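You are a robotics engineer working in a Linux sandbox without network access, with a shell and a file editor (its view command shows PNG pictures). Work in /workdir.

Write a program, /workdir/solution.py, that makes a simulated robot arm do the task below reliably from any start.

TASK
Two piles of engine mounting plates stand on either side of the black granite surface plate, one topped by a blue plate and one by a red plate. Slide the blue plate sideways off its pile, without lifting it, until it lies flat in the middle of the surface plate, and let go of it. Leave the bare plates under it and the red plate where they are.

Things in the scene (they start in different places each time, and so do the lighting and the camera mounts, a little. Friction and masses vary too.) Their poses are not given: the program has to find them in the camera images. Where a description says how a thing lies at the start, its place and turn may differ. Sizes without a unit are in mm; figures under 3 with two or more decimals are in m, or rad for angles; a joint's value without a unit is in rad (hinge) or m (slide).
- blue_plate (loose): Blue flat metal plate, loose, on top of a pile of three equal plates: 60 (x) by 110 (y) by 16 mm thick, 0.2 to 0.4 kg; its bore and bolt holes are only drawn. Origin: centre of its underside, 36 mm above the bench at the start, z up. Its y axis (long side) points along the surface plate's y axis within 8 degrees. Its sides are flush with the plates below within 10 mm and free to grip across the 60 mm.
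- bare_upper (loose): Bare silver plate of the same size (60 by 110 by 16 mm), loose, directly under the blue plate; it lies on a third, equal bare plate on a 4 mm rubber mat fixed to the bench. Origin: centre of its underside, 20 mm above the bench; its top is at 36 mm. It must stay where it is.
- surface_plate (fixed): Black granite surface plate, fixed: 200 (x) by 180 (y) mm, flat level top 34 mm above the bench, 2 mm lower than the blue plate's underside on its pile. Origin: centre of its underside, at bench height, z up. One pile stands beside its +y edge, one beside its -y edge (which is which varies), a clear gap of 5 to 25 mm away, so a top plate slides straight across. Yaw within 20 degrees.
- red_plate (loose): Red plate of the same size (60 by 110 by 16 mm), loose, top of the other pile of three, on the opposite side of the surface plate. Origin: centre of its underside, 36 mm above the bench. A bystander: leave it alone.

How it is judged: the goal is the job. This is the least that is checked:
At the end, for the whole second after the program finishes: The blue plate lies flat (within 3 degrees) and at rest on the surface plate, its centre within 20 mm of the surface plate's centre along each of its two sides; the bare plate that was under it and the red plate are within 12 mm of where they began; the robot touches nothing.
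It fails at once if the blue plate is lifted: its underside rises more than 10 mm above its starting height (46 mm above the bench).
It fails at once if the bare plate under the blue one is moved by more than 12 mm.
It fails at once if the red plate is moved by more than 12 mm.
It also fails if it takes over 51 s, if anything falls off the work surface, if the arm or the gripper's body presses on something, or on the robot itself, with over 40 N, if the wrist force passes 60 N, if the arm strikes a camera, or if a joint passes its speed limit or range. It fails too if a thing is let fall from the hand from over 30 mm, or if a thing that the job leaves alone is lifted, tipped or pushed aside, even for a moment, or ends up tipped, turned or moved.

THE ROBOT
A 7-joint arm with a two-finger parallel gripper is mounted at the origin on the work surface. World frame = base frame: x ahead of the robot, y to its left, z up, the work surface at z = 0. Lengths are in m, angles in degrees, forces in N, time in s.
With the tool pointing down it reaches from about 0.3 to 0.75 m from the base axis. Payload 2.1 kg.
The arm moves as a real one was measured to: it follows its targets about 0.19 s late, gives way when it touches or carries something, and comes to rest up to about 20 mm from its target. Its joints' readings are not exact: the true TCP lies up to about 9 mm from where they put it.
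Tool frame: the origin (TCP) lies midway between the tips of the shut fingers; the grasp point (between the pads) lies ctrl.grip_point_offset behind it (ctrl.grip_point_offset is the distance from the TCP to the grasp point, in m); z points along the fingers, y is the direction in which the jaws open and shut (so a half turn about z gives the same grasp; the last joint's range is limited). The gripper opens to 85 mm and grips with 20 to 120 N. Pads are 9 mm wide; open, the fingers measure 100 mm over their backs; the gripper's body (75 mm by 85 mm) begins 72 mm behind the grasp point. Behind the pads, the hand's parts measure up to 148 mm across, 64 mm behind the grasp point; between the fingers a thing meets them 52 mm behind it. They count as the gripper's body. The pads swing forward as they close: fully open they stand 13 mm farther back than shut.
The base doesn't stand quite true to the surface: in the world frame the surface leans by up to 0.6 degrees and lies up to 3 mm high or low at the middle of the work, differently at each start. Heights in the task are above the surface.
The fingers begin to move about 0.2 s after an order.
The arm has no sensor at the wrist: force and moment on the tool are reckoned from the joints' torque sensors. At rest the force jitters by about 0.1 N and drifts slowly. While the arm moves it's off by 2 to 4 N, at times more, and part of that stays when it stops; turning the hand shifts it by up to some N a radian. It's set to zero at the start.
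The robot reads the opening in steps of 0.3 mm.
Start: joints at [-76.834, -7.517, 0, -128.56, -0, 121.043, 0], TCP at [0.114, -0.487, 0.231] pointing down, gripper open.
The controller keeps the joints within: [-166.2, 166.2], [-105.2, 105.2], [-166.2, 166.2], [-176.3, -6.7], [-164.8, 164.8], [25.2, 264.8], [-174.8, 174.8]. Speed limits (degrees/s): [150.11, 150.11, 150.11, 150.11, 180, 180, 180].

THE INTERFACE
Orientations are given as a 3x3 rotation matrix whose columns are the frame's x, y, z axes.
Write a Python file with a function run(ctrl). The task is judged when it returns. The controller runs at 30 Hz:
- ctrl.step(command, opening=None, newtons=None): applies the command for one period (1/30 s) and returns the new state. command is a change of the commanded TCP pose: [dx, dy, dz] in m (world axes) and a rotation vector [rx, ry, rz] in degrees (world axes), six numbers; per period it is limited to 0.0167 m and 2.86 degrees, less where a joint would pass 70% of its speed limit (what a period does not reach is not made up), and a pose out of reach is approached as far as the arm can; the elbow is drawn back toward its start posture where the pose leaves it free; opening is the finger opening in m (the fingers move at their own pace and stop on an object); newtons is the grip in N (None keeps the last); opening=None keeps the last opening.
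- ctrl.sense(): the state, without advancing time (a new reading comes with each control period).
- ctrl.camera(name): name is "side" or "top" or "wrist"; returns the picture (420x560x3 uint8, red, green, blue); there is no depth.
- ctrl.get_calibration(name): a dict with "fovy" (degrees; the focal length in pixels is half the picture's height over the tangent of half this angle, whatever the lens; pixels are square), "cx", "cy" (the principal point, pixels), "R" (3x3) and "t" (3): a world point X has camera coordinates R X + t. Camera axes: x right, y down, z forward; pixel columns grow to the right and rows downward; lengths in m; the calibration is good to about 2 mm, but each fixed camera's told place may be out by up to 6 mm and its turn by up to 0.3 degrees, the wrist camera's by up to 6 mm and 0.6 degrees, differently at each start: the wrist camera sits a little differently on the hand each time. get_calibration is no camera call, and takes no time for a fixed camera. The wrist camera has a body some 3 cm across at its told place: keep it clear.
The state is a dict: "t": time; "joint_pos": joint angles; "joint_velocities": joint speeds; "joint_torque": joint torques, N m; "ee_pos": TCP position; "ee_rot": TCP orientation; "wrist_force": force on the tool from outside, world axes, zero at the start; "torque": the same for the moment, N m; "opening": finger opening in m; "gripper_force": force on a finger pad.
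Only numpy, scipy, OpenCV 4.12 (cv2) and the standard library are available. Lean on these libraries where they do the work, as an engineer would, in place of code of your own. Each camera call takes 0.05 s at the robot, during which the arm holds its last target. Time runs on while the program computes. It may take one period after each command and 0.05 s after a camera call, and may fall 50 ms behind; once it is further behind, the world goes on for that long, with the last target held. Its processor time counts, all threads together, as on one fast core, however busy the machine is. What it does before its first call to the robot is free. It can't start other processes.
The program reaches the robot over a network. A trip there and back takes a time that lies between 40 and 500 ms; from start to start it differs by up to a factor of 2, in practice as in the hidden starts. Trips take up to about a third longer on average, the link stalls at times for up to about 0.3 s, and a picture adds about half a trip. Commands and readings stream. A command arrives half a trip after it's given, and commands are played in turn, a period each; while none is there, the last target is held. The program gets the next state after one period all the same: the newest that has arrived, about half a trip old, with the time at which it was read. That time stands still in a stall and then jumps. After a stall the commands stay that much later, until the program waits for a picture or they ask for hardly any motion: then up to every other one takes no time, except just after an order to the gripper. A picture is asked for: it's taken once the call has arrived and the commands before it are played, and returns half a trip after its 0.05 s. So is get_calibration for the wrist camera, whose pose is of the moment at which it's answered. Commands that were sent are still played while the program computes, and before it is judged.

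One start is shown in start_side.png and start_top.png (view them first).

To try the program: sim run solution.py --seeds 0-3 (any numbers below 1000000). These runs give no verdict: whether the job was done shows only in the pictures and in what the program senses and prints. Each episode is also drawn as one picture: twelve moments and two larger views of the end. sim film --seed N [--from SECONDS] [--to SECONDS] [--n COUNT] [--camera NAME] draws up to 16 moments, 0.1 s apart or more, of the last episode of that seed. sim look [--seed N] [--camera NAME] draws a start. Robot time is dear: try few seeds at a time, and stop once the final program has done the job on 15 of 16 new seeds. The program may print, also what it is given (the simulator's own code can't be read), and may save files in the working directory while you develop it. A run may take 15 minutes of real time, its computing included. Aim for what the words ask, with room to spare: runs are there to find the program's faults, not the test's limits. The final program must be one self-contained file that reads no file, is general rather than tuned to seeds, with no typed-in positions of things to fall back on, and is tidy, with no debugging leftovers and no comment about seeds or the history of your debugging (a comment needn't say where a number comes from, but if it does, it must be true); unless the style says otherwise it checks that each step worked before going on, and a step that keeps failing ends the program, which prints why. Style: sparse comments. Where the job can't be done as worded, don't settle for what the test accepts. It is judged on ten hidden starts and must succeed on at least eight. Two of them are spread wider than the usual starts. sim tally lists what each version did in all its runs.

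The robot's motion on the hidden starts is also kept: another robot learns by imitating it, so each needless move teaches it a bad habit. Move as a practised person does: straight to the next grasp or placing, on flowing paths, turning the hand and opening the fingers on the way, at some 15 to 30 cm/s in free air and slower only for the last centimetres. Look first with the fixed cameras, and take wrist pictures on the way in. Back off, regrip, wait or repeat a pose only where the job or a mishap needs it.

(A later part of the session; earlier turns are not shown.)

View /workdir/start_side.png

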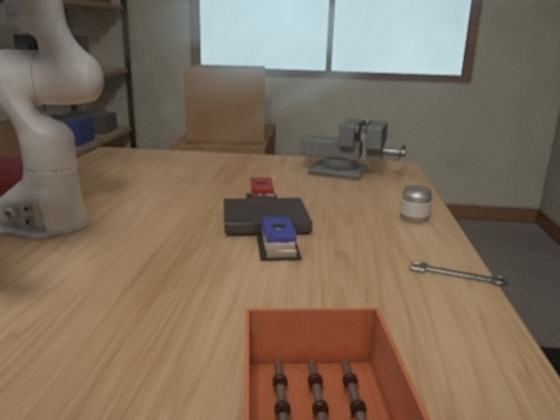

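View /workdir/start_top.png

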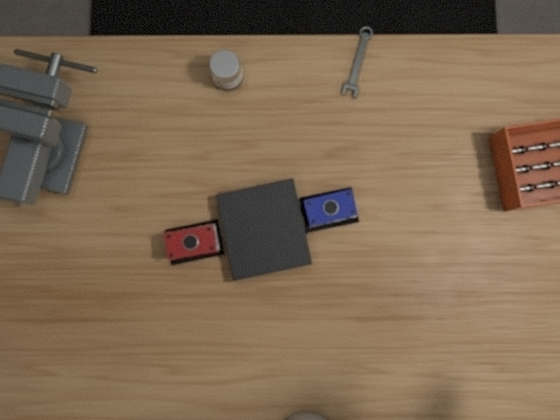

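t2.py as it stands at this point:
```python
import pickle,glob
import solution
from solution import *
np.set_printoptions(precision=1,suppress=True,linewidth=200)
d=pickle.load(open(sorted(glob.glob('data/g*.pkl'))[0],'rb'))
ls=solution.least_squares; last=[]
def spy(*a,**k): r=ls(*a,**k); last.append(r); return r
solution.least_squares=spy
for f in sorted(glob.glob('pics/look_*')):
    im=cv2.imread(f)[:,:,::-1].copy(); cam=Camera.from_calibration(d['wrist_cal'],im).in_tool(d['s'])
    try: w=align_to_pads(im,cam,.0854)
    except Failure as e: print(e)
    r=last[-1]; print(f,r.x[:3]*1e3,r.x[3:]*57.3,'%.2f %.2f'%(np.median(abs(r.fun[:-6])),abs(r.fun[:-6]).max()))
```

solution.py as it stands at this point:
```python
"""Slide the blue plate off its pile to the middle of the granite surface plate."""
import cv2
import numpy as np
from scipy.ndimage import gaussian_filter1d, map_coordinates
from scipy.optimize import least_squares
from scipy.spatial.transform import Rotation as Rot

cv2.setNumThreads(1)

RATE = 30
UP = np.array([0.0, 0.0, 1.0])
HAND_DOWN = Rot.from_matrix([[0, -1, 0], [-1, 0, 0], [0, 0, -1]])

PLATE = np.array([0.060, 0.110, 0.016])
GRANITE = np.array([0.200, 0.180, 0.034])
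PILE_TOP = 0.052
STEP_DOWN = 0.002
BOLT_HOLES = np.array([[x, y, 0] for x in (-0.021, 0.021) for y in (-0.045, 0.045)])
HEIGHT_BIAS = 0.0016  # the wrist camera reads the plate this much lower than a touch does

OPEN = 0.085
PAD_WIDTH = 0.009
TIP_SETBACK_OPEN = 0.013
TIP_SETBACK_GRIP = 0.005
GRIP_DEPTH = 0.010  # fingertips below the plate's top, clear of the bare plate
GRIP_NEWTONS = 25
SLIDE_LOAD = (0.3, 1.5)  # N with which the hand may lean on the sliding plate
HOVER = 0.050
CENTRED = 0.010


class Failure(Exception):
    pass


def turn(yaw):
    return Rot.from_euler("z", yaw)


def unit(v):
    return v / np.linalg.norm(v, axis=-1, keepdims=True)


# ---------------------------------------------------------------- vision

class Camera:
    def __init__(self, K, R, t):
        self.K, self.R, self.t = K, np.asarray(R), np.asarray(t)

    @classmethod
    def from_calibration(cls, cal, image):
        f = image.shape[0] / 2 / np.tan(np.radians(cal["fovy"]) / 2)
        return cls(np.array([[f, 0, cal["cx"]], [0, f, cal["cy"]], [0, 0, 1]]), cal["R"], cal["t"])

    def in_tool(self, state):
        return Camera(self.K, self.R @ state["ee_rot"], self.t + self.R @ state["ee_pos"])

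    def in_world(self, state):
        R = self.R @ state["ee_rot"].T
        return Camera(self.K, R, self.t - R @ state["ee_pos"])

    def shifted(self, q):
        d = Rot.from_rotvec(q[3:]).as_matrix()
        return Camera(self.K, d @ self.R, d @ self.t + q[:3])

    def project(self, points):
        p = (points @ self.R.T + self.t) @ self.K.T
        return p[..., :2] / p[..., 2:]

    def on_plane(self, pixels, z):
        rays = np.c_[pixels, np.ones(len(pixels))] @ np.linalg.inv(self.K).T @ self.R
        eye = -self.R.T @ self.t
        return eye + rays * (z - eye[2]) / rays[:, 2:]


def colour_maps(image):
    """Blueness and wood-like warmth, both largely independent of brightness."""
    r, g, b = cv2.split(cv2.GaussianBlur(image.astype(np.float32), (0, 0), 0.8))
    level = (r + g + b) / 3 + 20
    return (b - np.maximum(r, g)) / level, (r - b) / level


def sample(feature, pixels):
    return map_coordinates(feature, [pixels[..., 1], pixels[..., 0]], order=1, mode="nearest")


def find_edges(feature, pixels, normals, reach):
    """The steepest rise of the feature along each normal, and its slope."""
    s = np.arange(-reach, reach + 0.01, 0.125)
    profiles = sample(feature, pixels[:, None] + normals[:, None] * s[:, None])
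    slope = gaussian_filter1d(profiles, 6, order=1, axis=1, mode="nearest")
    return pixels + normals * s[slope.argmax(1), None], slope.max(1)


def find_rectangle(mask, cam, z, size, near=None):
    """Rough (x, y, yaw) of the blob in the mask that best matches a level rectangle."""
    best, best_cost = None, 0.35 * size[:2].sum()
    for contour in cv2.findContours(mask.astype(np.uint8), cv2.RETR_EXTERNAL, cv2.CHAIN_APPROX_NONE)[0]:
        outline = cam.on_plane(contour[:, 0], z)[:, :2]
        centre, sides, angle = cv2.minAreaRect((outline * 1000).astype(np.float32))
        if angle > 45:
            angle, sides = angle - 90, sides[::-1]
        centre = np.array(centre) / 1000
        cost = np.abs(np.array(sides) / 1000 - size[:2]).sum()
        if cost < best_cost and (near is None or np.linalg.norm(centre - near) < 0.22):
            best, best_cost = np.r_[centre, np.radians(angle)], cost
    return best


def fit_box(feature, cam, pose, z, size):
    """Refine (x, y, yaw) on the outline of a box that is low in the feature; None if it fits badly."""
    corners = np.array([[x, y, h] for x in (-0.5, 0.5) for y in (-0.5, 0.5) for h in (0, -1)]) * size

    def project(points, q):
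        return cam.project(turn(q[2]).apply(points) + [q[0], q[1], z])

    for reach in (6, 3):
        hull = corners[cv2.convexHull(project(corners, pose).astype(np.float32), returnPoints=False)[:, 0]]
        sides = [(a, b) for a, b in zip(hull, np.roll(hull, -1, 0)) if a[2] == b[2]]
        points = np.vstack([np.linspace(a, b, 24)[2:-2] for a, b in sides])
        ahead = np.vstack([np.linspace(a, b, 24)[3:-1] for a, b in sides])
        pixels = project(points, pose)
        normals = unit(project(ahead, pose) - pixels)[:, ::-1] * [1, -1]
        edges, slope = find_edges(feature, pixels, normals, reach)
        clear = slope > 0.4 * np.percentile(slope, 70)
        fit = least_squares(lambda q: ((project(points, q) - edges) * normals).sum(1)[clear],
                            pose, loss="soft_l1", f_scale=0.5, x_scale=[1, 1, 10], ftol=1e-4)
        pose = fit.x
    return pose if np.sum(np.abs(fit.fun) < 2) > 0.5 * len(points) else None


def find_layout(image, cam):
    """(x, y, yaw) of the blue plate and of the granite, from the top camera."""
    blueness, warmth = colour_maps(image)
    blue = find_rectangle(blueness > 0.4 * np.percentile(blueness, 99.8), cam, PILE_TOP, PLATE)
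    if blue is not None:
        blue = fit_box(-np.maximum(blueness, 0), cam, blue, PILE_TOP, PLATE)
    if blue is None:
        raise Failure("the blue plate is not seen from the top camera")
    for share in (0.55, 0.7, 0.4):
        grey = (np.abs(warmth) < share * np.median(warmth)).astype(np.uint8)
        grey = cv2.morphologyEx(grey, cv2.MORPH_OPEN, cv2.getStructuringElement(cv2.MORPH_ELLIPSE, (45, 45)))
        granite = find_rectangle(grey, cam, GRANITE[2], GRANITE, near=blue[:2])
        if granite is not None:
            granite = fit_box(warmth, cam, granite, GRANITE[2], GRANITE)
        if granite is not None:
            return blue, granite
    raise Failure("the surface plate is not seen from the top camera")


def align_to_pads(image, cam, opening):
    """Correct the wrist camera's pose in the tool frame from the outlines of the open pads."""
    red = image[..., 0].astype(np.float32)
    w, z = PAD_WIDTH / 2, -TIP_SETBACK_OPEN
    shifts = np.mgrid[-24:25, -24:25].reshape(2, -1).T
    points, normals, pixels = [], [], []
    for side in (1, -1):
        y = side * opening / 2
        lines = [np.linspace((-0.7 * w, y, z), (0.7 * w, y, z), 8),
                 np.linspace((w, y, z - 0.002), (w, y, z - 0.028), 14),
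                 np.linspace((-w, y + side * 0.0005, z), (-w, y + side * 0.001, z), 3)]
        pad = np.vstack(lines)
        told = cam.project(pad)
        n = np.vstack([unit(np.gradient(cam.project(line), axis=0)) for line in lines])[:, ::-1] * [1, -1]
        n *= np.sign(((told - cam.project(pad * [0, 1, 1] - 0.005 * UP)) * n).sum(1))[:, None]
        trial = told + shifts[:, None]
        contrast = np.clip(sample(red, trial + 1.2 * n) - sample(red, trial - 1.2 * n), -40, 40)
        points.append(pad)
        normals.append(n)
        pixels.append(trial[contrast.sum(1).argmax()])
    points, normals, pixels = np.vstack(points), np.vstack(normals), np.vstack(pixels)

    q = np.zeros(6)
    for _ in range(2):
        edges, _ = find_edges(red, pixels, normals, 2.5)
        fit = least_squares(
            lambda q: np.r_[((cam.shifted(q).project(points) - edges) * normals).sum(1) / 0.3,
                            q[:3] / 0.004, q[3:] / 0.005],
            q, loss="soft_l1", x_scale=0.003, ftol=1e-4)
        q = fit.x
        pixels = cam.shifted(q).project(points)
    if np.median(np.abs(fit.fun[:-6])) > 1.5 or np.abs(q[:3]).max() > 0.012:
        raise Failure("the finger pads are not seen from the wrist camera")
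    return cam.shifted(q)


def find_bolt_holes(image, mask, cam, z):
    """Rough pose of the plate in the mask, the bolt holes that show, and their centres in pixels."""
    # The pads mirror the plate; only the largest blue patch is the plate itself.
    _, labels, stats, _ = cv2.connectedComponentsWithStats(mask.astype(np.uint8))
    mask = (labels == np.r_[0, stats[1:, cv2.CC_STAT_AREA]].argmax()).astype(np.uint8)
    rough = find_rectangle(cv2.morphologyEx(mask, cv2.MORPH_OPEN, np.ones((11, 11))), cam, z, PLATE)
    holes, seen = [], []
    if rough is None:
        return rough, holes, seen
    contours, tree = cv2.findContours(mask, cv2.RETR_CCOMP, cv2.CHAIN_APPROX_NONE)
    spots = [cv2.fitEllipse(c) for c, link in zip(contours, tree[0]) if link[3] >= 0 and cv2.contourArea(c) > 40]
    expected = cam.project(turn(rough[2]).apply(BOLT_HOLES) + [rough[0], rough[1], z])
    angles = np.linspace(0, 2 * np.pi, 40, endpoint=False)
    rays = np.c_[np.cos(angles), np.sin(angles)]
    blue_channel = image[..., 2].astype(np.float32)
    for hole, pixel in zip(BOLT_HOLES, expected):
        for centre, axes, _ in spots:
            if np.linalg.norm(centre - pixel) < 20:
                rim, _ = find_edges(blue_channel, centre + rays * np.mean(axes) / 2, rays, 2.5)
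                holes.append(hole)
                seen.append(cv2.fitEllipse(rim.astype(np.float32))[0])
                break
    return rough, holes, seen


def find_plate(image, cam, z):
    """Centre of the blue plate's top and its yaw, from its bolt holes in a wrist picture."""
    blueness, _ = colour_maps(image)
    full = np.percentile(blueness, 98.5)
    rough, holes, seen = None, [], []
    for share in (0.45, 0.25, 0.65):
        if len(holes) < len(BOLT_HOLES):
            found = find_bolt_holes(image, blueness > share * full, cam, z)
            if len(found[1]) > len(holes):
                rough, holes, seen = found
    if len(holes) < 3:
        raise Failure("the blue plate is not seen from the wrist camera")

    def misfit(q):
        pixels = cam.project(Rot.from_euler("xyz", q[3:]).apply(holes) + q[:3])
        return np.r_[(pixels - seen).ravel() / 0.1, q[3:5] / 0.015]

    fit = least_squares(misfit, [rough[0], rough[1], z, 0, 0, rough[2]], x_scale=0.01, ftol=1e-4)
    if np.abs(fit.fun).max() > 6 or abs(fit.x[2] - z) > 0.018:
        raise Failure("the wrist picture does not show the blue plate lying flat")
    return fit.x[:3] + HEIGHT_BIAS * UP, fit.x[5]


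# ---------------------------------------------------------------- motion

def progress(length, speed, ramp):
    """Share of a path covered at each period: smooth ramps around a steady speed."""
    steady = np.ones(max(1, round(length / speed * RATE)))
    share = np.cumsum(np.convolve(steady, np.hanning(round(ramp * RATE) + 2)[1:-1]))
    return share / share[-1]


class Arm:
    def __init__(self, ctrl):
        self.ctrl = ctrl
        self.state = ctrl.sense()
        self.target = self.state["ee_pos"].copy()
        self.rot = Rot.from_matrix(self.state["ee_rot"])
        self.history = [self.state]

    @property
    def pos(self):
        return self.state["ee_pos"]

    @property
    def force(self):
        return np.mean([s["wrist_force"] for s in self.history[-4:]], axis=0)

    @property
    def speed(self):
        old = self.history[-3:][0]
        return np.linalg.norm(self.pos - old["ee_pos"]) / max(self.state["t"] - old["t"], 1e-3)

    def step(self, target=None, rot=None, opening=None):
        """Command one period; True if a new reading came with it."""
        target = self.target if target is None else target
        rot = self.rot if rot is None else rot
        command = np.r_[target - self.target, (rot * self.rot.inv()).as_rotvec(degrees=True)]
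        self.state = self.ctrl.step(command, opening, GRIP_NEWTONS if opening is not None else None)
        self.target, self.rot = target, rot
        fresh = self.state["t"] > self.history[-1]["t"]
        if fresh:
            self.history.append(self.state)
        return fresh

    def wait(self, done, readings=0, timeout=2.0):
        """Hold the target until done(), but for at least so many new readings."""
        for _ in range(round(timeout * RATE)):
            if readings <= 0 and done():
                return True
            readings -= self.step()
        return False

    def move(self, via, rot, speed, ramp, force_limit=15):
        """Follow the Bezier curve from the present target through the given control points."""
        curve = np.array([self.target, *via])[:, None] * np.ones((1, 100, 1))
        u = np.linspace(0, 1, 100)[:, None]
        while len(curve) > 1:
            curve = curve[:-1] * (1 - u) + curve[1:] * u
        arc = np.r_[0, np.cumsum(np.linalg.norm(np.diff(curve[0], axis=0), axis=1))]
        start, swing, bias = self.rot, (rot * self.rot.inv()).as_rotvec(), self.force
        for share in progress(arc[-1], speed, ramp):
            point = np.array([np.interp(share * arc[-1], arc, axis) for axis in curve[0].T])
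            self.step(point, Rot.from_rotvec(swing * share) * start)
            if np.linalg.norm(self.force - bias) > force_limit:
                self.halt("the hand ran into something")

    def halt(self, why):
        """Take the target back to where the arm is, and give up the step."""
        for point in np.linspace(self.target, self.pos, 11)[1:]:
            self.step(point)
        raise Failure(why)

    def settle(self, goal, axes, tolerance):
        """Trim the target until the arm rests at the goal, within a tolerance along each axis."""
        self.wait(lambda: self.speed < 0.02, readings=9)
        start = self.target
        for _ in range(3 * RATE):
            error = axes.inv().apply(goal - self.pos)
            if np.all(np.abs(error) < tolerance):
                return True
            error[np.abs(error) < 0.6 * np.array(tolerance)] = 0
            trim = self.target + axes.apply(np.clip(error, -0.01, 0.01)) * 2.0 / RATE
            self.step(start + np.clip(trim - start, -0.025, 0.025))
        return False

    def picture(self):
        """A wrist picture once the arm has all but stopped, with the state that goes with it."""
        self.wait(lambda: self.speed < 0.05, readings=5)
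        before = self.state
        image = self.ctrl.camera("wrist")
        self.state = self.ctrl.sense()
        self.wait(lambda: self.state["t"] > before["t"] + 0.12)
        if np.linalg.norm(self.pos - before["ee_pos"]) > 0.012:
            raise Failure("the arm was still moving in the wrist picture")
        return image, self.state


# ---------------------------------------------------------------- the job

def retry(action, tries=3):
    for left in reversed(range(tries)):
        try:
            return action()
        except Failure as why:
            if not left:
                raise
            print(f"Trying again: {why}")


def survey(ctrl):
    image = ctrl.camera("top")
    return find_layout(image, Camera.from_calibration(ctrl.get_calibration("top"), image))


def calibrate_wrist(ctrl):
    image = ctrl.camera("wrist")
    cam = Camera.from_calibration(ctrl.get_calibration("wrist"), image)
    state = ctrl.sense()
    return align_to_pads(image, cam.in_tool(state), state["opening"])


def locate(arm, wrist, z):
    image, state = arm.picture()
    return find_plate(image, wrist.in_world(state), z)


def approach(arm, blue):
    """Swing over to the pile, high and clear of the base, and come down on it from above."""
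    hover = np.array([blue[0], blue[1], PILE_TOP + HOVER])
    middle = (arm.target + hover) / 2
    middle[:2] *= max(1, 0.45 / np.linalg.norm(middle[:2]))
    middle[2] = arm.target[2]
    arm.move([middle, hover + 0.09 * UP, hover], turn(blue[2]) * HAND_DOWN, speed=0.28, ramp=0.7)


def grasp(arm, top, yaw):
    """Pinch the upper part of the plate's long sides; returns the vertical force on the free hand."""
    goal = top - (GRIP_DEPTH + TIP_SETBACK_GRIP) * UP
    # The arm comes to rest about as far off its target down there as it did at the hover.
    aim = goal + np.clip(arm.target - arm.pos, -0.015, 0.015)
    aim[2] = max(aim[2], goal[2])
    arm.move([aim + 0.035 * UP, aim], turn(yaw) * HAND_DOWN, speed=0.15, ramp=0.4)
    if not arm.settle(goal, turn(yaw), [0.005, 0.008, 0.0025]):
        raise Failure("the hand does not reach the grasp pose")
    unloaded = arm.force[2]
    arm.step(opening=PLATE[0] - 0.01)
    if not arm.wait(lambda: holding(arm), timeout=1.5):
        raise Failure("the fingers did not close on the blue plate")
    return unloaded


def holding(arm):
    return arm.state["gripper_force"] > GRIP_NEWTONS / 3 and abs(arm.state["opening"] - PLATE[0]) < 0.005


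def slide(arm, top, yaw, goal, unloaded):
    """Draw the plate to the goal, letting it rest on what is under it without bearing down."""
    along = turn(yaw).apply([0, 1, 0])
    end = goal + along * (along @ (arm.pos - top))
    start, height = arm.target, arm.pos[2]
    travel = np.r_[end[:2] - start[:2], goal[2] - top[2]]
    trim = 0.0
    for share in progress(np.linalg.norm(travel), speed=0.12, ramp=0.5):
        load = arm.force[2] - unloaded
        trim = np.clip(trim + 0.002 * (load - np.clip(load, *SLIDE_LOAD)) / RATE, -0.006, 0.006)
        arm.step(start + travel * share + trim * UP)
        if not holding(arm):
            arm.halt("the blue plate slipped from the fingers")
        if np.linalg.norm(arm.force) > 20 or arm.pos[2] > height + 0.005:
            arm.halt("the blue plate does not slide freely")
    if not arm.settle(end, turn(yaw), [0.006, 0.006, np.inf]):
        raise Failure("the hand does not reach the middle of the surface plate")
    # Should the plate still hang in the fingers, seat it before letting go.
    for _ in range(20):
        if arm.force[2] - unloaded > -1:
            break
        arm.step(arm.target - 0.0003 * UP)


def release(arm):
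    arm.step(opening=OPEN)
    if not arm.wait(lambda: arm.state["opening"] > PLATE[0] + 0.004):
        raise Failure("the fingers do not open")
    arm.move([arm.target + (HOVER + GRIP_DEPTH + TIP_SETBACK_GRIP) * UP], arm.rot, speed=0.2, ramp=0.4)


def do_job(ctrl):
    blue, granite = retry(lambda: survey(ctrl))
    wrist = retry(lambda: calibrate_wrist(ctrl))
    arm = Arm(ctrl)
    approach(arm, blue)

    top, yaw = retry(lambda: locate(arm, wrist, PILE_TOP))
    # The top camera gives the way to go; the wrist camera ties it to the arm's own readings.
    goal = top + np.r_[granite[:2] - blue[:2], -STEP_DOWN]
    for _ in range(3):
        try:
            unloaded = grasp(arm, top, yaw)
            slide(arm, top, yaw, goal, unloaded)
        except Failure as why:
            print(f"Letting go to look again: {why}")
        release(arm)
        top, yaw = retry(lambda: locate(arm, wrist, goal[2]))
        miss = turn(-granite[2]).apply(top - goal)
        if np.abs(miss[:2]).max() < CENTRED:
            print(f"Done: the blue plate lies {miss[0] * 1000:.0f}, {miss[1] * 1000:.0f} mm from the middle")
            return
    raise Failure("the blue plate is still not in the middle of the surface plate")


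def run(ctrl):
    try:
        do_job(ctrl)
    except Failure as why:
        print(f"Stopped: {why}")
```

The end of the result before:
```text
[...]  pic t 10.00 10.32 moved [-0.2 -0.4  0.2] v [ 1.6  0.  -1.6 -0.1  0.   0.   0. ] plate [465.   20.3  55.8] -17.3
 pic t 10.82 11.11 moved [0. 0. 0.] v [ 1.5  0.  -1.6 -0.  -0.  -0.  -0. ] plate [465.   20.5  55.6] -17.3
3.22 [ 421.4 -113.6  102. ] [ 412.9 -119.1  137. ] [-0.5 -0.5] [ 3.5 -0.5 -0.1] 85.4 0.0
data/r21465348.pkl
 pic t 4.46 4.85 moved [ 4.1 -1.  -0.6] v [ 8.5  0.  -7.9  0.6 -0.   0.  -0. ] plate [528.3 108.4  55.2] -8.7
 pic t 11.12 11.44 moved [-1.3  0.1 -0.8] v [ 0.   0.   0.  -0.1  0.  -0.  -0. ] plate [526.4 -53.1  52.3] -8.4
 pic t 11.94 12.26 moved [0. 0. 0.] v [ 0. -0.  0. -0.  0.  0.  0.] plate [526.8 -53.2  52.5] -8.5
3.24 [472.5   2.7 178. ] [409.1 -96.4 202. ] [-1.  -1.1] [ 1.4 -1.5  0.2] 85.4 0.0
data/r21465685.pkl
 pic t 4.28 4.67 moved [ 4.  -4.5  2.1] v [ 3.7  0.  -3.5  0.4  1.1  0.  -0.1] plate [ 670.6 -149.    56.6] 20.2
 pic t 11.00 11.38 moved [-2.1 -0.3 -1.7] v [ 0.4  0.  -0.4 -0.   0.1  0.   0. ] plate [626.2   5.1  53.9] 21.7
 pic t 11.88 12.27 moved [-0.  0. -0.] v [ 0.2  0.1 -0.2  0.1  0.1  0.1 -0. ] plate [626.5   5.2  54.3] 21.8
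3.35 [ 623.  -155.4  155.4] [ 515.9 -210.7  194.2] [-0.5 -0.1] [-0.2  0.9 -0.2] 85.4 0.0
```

```bash
cd /workdir; cat > t3.py <<'E'
import pickle,glob,sys
from solution import *
d=pickle.load(open(sorted(glob.glob('data/g*.pkl'))[0],'rb'))
T=[]
for i in sys.argv[1:]:
    im=cv2.imread('pics/look_%s.png'%i)[:,:,::-1].copy(); cam=Camera.from_calibration(d['wrist_cal'],im).in_tool(d['s'])
    w=align_to_pads(im,cam,.0854)
    z=cv2.resize(im[245:355,90:380,::-1],None,fx=3.4,fy=3.4,interpolation=cv2.INTER_CUBIC)
    for y in(.0427,-.0427):
        for p in w.project(np.array([[-.0045,y,-.013],[.0045,y,-.013],[.0045,y,-.04]])): cv2.circle(z,tuple(((p-[90,245]+.5)*3.4).astype(int)),2,(0,255,0),-1)
    T.append(z)
cv2.imwrite('z.png',np.vstack([np.hstack(T[i:i+2]) for i in range(0,len(T),2)]))
E
python3 t3.py 41 45 49 53 47 42
```

View /workdir/z.png

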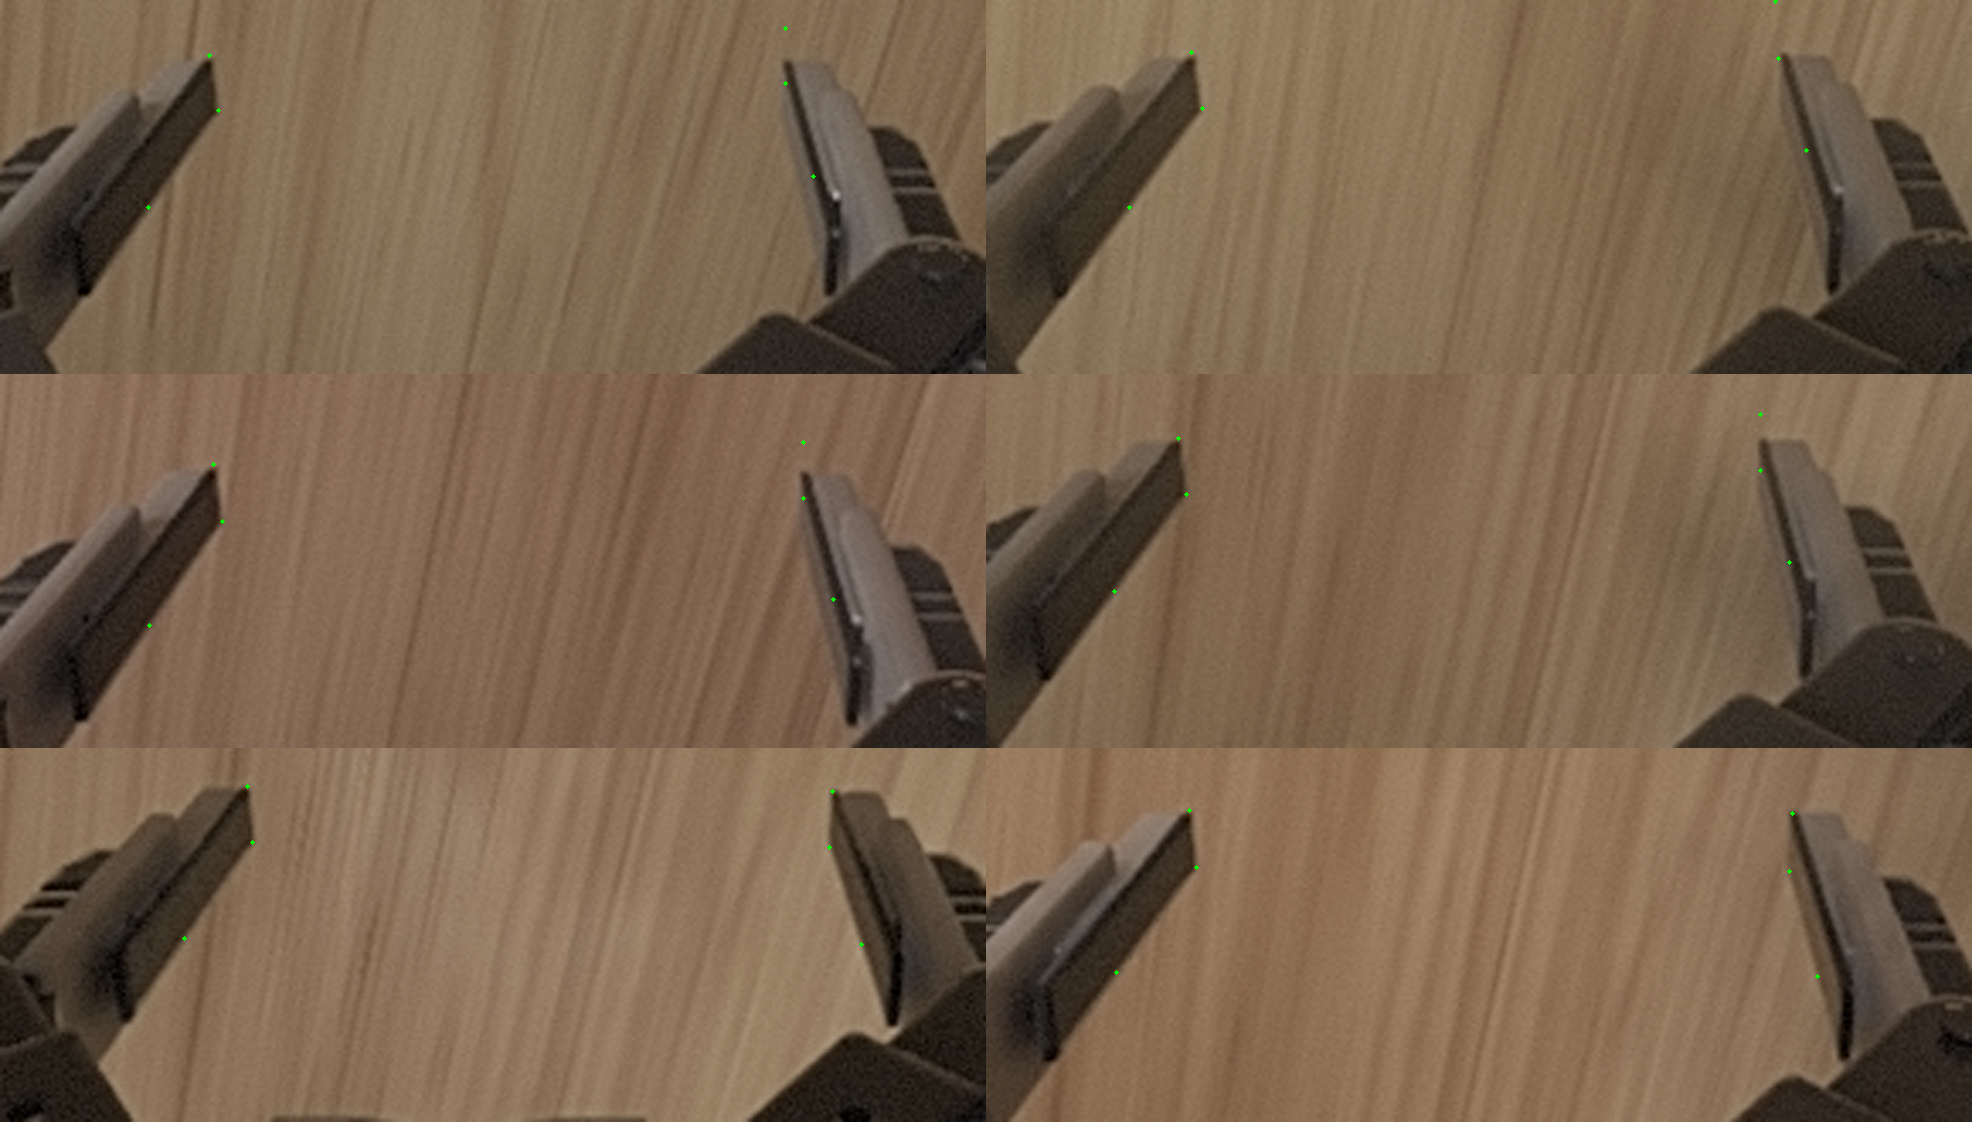

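```bash
cd /workdir; python3 - <<'E'
s=open('solution.py').read()
def rep(a,b):
    global s
    assert s.count(a)==1,a
    s=s.replace(a,b)
rep('''        points.append(pad)
''','''        # The pad's face may shine as brightly as the bench, but its rubber rim stays dark.
        rim = cam.project(np.linspace((-w, y + side * 0.0005, z - 0.001), (-w, y + side * 0.0005, z - 0.028), 20))
        rim = rim + shifts[:, None]
        dip = np.minimum(sample(red, rim + [3, 0]), sample(red, rim - [3, 0])) - sample(red, rim)
        points.append(pad)
''')
rep("trial[contrast.sum(1).argmax()]","trial[(contrast.sum(1) + np.clip(dip, -20, 20).sum(1)).argmax()]")
rep("or np.abs(q[:3]).max() > 0.012:","or np.abs(q[:3]).max() > 0.012 or abs(q[5]) > 0.03:")
open('solution.py','w').write(s)
E
for s in $(seq 90 129); do sim look --seed $s --camera wrist >/dev/null; done; python3 t2.py | sort -t_ -k2 -n
```

```text
the finger pads are not seen from the wrist camera
the finger pads are not seen from the wrist camera
the finger pads are not seen from the wrist camera
the finger pads are not seen from the wrist camera
the finger pads are not seen from the wrist camera
pics/look_37.png [ 3.7 -2.1 -2.4] [-0.6 -0.4  0.5] 0.56 5.20
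pics/look_38.png [-1.9 -4.2  2.8] [-0.4 -0.2  0.1] 0.35 1.82
pics/look_39.png [-0.6  0.4  4. ] [-0.7 -0.1  0.2] 0.53 3.25
pics/look_40.png [-0.5 -4.1  1. ] [-0.5 -0.2  0.5] 0.48 4.58
pics/look_41.png [-3.9 -1.3  1.5] [0.1 0.2 0.4] 0.89 5.74
pics/look_42.png [-2.3 -3.6 -6.5] [-0.4  0.3  0.3] 0.52 4.79
pics/look_43.png [ 1.9 -6.5  0.1] [-0.7 -0.1  0.4] 0.52 2.37
pics/look_44.png [-0.4 -3.3 -6.5] [-0.3 -0.1  0.3] 0.45 5.58
pics/look_45.png [-1.8 -4.8 -2.3] [-0.6 -0.2 -0. ] 0.66 4.14
pics/look_46.png [-1.  -5.1 -0.7] [-0.9 -0.3  0.2] 0.62 3.04
pics/look_47.png [ 2.9 -7.4 -1.2] [-0.8  0.1  0.5] 0.66 2.89
pics/look_48.png [-3.2  1.2  0.6] [-0.3  0.   0.5] 0.39 3.33
pics/look_49.png [-2.8  2.4 -2.7] [-0.3  0.5  0.5] 0.56 5.59
pics/look_50.png [-3.6 -0.6 -0.2] [-0.3  0.   0.2] 0.43 2.78
pics/look_51.png [-2.3 -2.7  1.9] [-0.3 -0.   0. ] 0.45 4.46
pics/look_52.png [-4.2  0.7 -3.8] [-0.2  0.4  0.5] 0.42 4.17
pics/look_53.png [-4.5 -1.7 -0.2] [-0.2 -0.3  0.1] 0.62 6.13
pics/look_54.png [ -6.5   2.2 -11.6] [-0.4  1.3 -5.1] 0.48 10.10
pics/look_55.png [-1.2 -2.7 -3.7] [-0.6  0.2  0.1] 0.48 3.60
pics/look_56.png [ 0.4 -7.1 -2.3] [-0.7  0.1  0.6] 0.46 3.72
pics/look_57.png [-4.7 -1.1 -3.3] [-0.4 -0.2  0.5] 0.44 2.72
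pics/look_58.png [-1.3 -0.9 -0. ] [-0.9  0.3  0.4] 0.46 2.55
pics/look_59.png [ 0.6 -3.5 -6.1] [-0.5 -0.   0.1] 0.53 3.35
pics/look_60.png [-0.8 -4.3 -3.3] [-0.6 -0.4  0.4] 0.50 3.69
pics/look_61.png [-0.3 -6.2  1.6] [-0.7  0.2  0.4] 0.43 2.93
pics/look_62.png [-3.4  2.   0.9] [-0.5  0.1  0.3] 0.39 3.43
pics/look_63.png [-3.5 -0.2 -2.6] [-0.7  0.   0.3] 0.42 3.25
pics/look_64.png [-2.4  0.  -1.8] [-0.6  0.1  0.7] 0.47 2.82
pics/look_65.png [3.7 0.3 0.6] [-1.  -0.2 -0.1] 0.55 2.48
pics/look_66.png [ -9.8   3.1 -13.5] [-0.   1.  -5.2] 0.61 11.14
pics/look_67.png [-4.6 -3.8 -3.7] [-0.8 -0.2  0.1] 0.37 4.57
pics/look_68.png [ 2.3 -2.6 -4.9] [-0.3  0.1  0.7] 0.50 2.60
pics/look_69.png [-1.6 -3.2 -3.9] [-1.  -0.   0.6] 0.47 3.59
pics/look_70.png [-3.2  0.8 -3.6] [-0.1  0.2  0.2] 0.44 2.95
pics/look_71.png [-11.    1.6 -13.9] [-0.1  1.7 -4.9] 0.43 10.46
pics/look_72.png [ -9.8   2.3 -11.2] [-0.1  1.4 -5.3] 0.52 10.91
pics/look_73.png [-1.5 -0.3 -2.7] [-0.5 -0.2  0.3] 0.38 2.29
pics/look_74.png [-3.1  0.9  3.2] [-0.6  0.1  0.2] 0.42 3.25
pics/look_75.png [ 0.2 -4.8 -3.2] [-1.  -0.1  0.5] 0.57 2.41
pics/look_76.png [-0.6  1.9 -2.4] [-1.3  0.   0.3] 0.47 2.30
pics/look_77.png [-0.7 -0.4  0.4] [-0.1  0.1  0. ] 0.46 5.70
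pics/look_78.png [ 2.6 -3.9 -4. ] [-0.5 -0.3  0. ] 0.60 2.94
pics/look_79.png [ 0.7 -5.1  0.3] [-0.6 -0.1  0.6] 0.64 2.52
pics/look_80.png [ 2.8 -7.   1.7] [-1.  -0.3  0.3] 0.66 2.73
pics/look_81.png [-0.7 -1.   1.2] [-0.3 -0.1  0.5] 0.48 4.68
pics/look_82.png [-5.1 -0.7 -0.7] [-0.4 -0.1  0. ] 0.57 2.72
pics/look_83.png [2.8 0.8 0.7] [-0.4 -0.3  0.3] 0.50 2.19
pics/look_84.png [ 0.7 -2.5  0.7] [-0.6 -0.5  0.1] 0.55 2.82
pics/look_85.png [-3.  -0.9 -4.3] [-0.3  0.  -0. ] 0.41 4.24
pics/look_86.png [ 3.4 -4.3  0.2] [-1.  -0.3  0.3] 0.65 2.47
pics/look_87.png [-1.   2.7 -1.1] [-0.2  0.1  0.6] 0.62 4.57
pics/look_88.png [-0.5  1.3 -2.4] [-0.5  0.1 -0.1] 0.32 2.40
pics/look_89.png [-2.  -5.7  3.2] [-0.6  0.3  0.2] 0.54 3.67
pics/look_90.png [ 2.2  1.  -0.6] [-0.3  0.1  0.4] 0.48 3.06
pics/look_91.png [-2.6  2.1 -1.9] [-0.2  0.2  0.2] 0.41 2.42
pics/look_92.png [ 4.4 -2.2 -2.8] [-0.4  0.  -0.1] 0.55 3.67
pics/look_93.png [ 1.2 -1.3 -3.6] [-0.3 -0.4  0.3] 0.45 2.12
pics/look_94.png [ 1.7 -1.5  0.2] [-0.2 -0.2 -0.1] 0.65 5.99
pics/look_95.png [-1.   2.   2.6] [-0.2 -0.   0.4] 0.45 1.91
pics/look_96.png [ 4.8 -2.6 -2.5] [-0.3  0.1  0.6] 0.40 2.71
pics/look_97.png [-0.1  2.  -3.3] [-0.5 -0.1  0.3] 0.42 4.87
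pics/look_98.png [ 0.5  0.7 -1.7] [-0.3  0.  -0.1] 0.44 5.99
pics/look_99.png [ 2.6 -2.3 -2.9] [-0.5  0.  -0. ] 0.39 3.46
pics/look_100.png [-1.  -5.9 -3.7] [-0.2  0.5  0.5] 0.56 6.83
pics/look_101.png [-0.2 -0.3  2.1] [-0.3 -0.1  0.2] 0.51 2.37
pics/look_102.png [ 0.  -4.9  3.7] [-0.1 -0.3  0.2] 0.48 2.21
pics/look_103.png [-3.  -6.  -1.7] [-0.1 -0.2  0.6] 0.49 3.15
pics/look_104.png [-0.7 -4.9  3. ] [-0.3  0.2  0.5] 0.47 4.10
pics/look_105.png [-2.3 -4.2  0.7] [-1.   0.   0.6] 0.57 2.41
pics/look_106.png [ 1.   3.8 -2.6] [-0.8  0.1  0.7] 0.56 3.61
pics/look_107.png [-3.3 -2.  -0.5] [-0.1  0.   0.4] 0.52 5.41
pics/look_108.png [ 3.2 -5.5 -4.4] [-0.7 -0.1  0. ] 0.45 3.52
pics/look_109.png [ -7.3   0.6 -10.6] [-0.   1.  -4.4] 0.53 8.33
pics/look_110.png [-1.2 -0.6 -3.4] [-0.6 -0.   0.1] 0.49 3.54
pics/look_111.png [-0.3  1.5  1.7] [-0.3  0.  -0.1] 0.42 3.34
pics/look_112.png [ 2.4 -3.4 -1.8] [-1.  -0.2  0.4] 0.73 2.19
pics/look_113.png [-3.1 -0.2 -0.6] [-0.3  0.2  0.2] 0.40 3.17
pics/look_114.png [-1.5  0.2  1.3] [-0.2 -0.3  0. ] 0.48 2.02
pics/look_115.png [ 3.8 -5.3 -2.6] [-0.3 -0.3  0.5] 0.46 2.33
pics/look_116.png [-2.9 -0.   1.4] [-0.5 -0.   0.3] 0.46 2.44
```

```bash
cd /workdir; python3 - <<'E'
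s=open('solution.py').read()
a=s.index("def align_to_pads("); b=s.index("    q = np.zeros(6)\n")
s=s[:a]+'''def match_pad(red, cam, y, shifts):
    """Points on the outline of the pad at y, their outward normals, and how well each pixel shift fits."""
    w, z, out = PAD_WIDTH / 2, -TIP_SETBACK_OPEN, np.sign(y) * 0.0005
    lines = [np.linspace((-0.7 * w, y, z), (0.7 * w, y, z), 8),
             np.linspace((w, y, z - 0.002), (w, y, z - 0.028), 14),
             np.linspace((-w, y + out, z), (-w, y + 2 * out, z), 3)]
    points = np.vstack(lines)
    told, inside = cam.project(points), cam.project(points * [0, 1, 1] - 0.005 * UP)
    normals = np.vstack([unit(np.gradient(cam.project(line), axis=0)) for line in lines])[:, ::-1] * [1, -1]
    normals *= np.sign(((told - inside) * normals).sum(1))[:, None]
    trial = told + shifts[:, None]
    contrast = sample(red, trial + 1.2 * normals) - sample(red, trial - 1.2 * normals)
    # The pad's face may shine as brightly as the bench, but its rubber rim stays dark.
    rim = cam.project(np.linspace((-w, y + out, z - 0.001), (-w, y + out, z - 0.028), 12)) + shifts[:, None]
    dip = np.minimum(sample(red, rim + [3, 0]), sample(red, rim - [3, 0])) - sample(red, rim)
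    return points, normals, np.clip(contrast, -40, 40).sum(1) + np.clip(dip, -20, 20).sum(1)


def align_to_pads(image, cam, opening):
    """Correct the wrist camera's pose in the tool frame from the outlines of the open pads."""
    red = image[..., 0].astype(np.float32)
    shifts = np.mgrid[-24:25, -24:25].reshape(2, -1).T
    points, normals, (left, right) = zip(*[match_pad(red, cam, y, shifts) for y in (opening / 2, -opening / 2)])
    # Both pads shift nearly alike.
    first = (left + maximum_filter(right.reshape(49, 49), size=(19, 7)).ravel()).argmax()
    second = np.where(np.all(np.abs(shifts - shifts[first]) <= [9, 3], axis=1), right, -np.inf).argmax()
    pixels = np.vstack([cam.project(points[0]) + shifts[first], cam.project(points[1]) + shifts[second]])
    points, normals = np.vstack(points), np.vstack(normals)

'''+s[b:]
s=s.replace("map_coordinates\nfrom","map_coordinates, maximum_filter\nfrom")
open('solution.py','w').write(s)
E
for s in $(seq 130 169); do sim look --seed $s --camera wrist >/dev/null; done; python3 t2.py > o.txt; grep -c look o.txt; grep -c "not seen" o.txt; python3 - <<'E'
import re,numpy as np
A=np.array([[float(x) for x in re.findall(r'-?\d+\.?\d*',l)] for l in open('/workdir/o.txt') if 'look' in l])
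np.set_printoptions(precision=2,suppress=True); print(A.min(0),A.max(0),A.mean(0),sep='\n'); print(A[np.argsort(-A[:,-1])[:6]]); print(A[np.argsort(-A[:,-2])[:6]])
E
python3 t3.py 41 45 49 53 54 66 71 100
```

View /workdir/z.png

```text
120
0
[37.   -6.5  -7.4  -6.5  -1.3  -0.5  -0.1   0.3   1.69]
[156.     4.8    3.8    4.1    0.1    0.6    0.7    0.82   6.77]
[96.5  -0.52 -1.92 -0.99 -0.49 -0.03  0.3   0.5   3.49]
[[100.    -1.    -5.9   -3.7   -0.2    0.5    0.5    0.56   6.77]
 [131.    -3.1   -3.1    3.1    0.1    0.6    0.5    0.67   6.09]
 [ 94.     1.7   -1.5    0.2   -0.2   -0.2   -0.1    0.65   5.99]
 [ 98.     0.5    0.7   -1.8   -0.3    0.    -0.1    0.56   5.95]
 [155.     3.2   -1.2   -0.8   -0.4    0.3    0.6    0.51   5.87]
 [ 41.    -4.    -1.3    1.4    0.1    0.2    0.3    0.82   5.78]]
[[ 41.    -4.    -1.3    1.4    0.1    0.2    0.3    0.82   5.78]
 [112.     2.4   -3.4   -1.8   -1.    -0.2    0.4    0.73   2.19]
 [153.     2.6   -3.2    1.4   -0.4   -0.2   -0.1    0.72   2.74]
 [123.    -5.3   -3.1    0.4   -0.1    0.     0.2    0.7    4.84]
 [137.     1.    -1.4    1.4   -0.1   -0.2    0.1    0.7    5.16]
 [131.    -3.1   -3.1    3.1    0.1    0.6    0.5    0.67   6.09]]
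```

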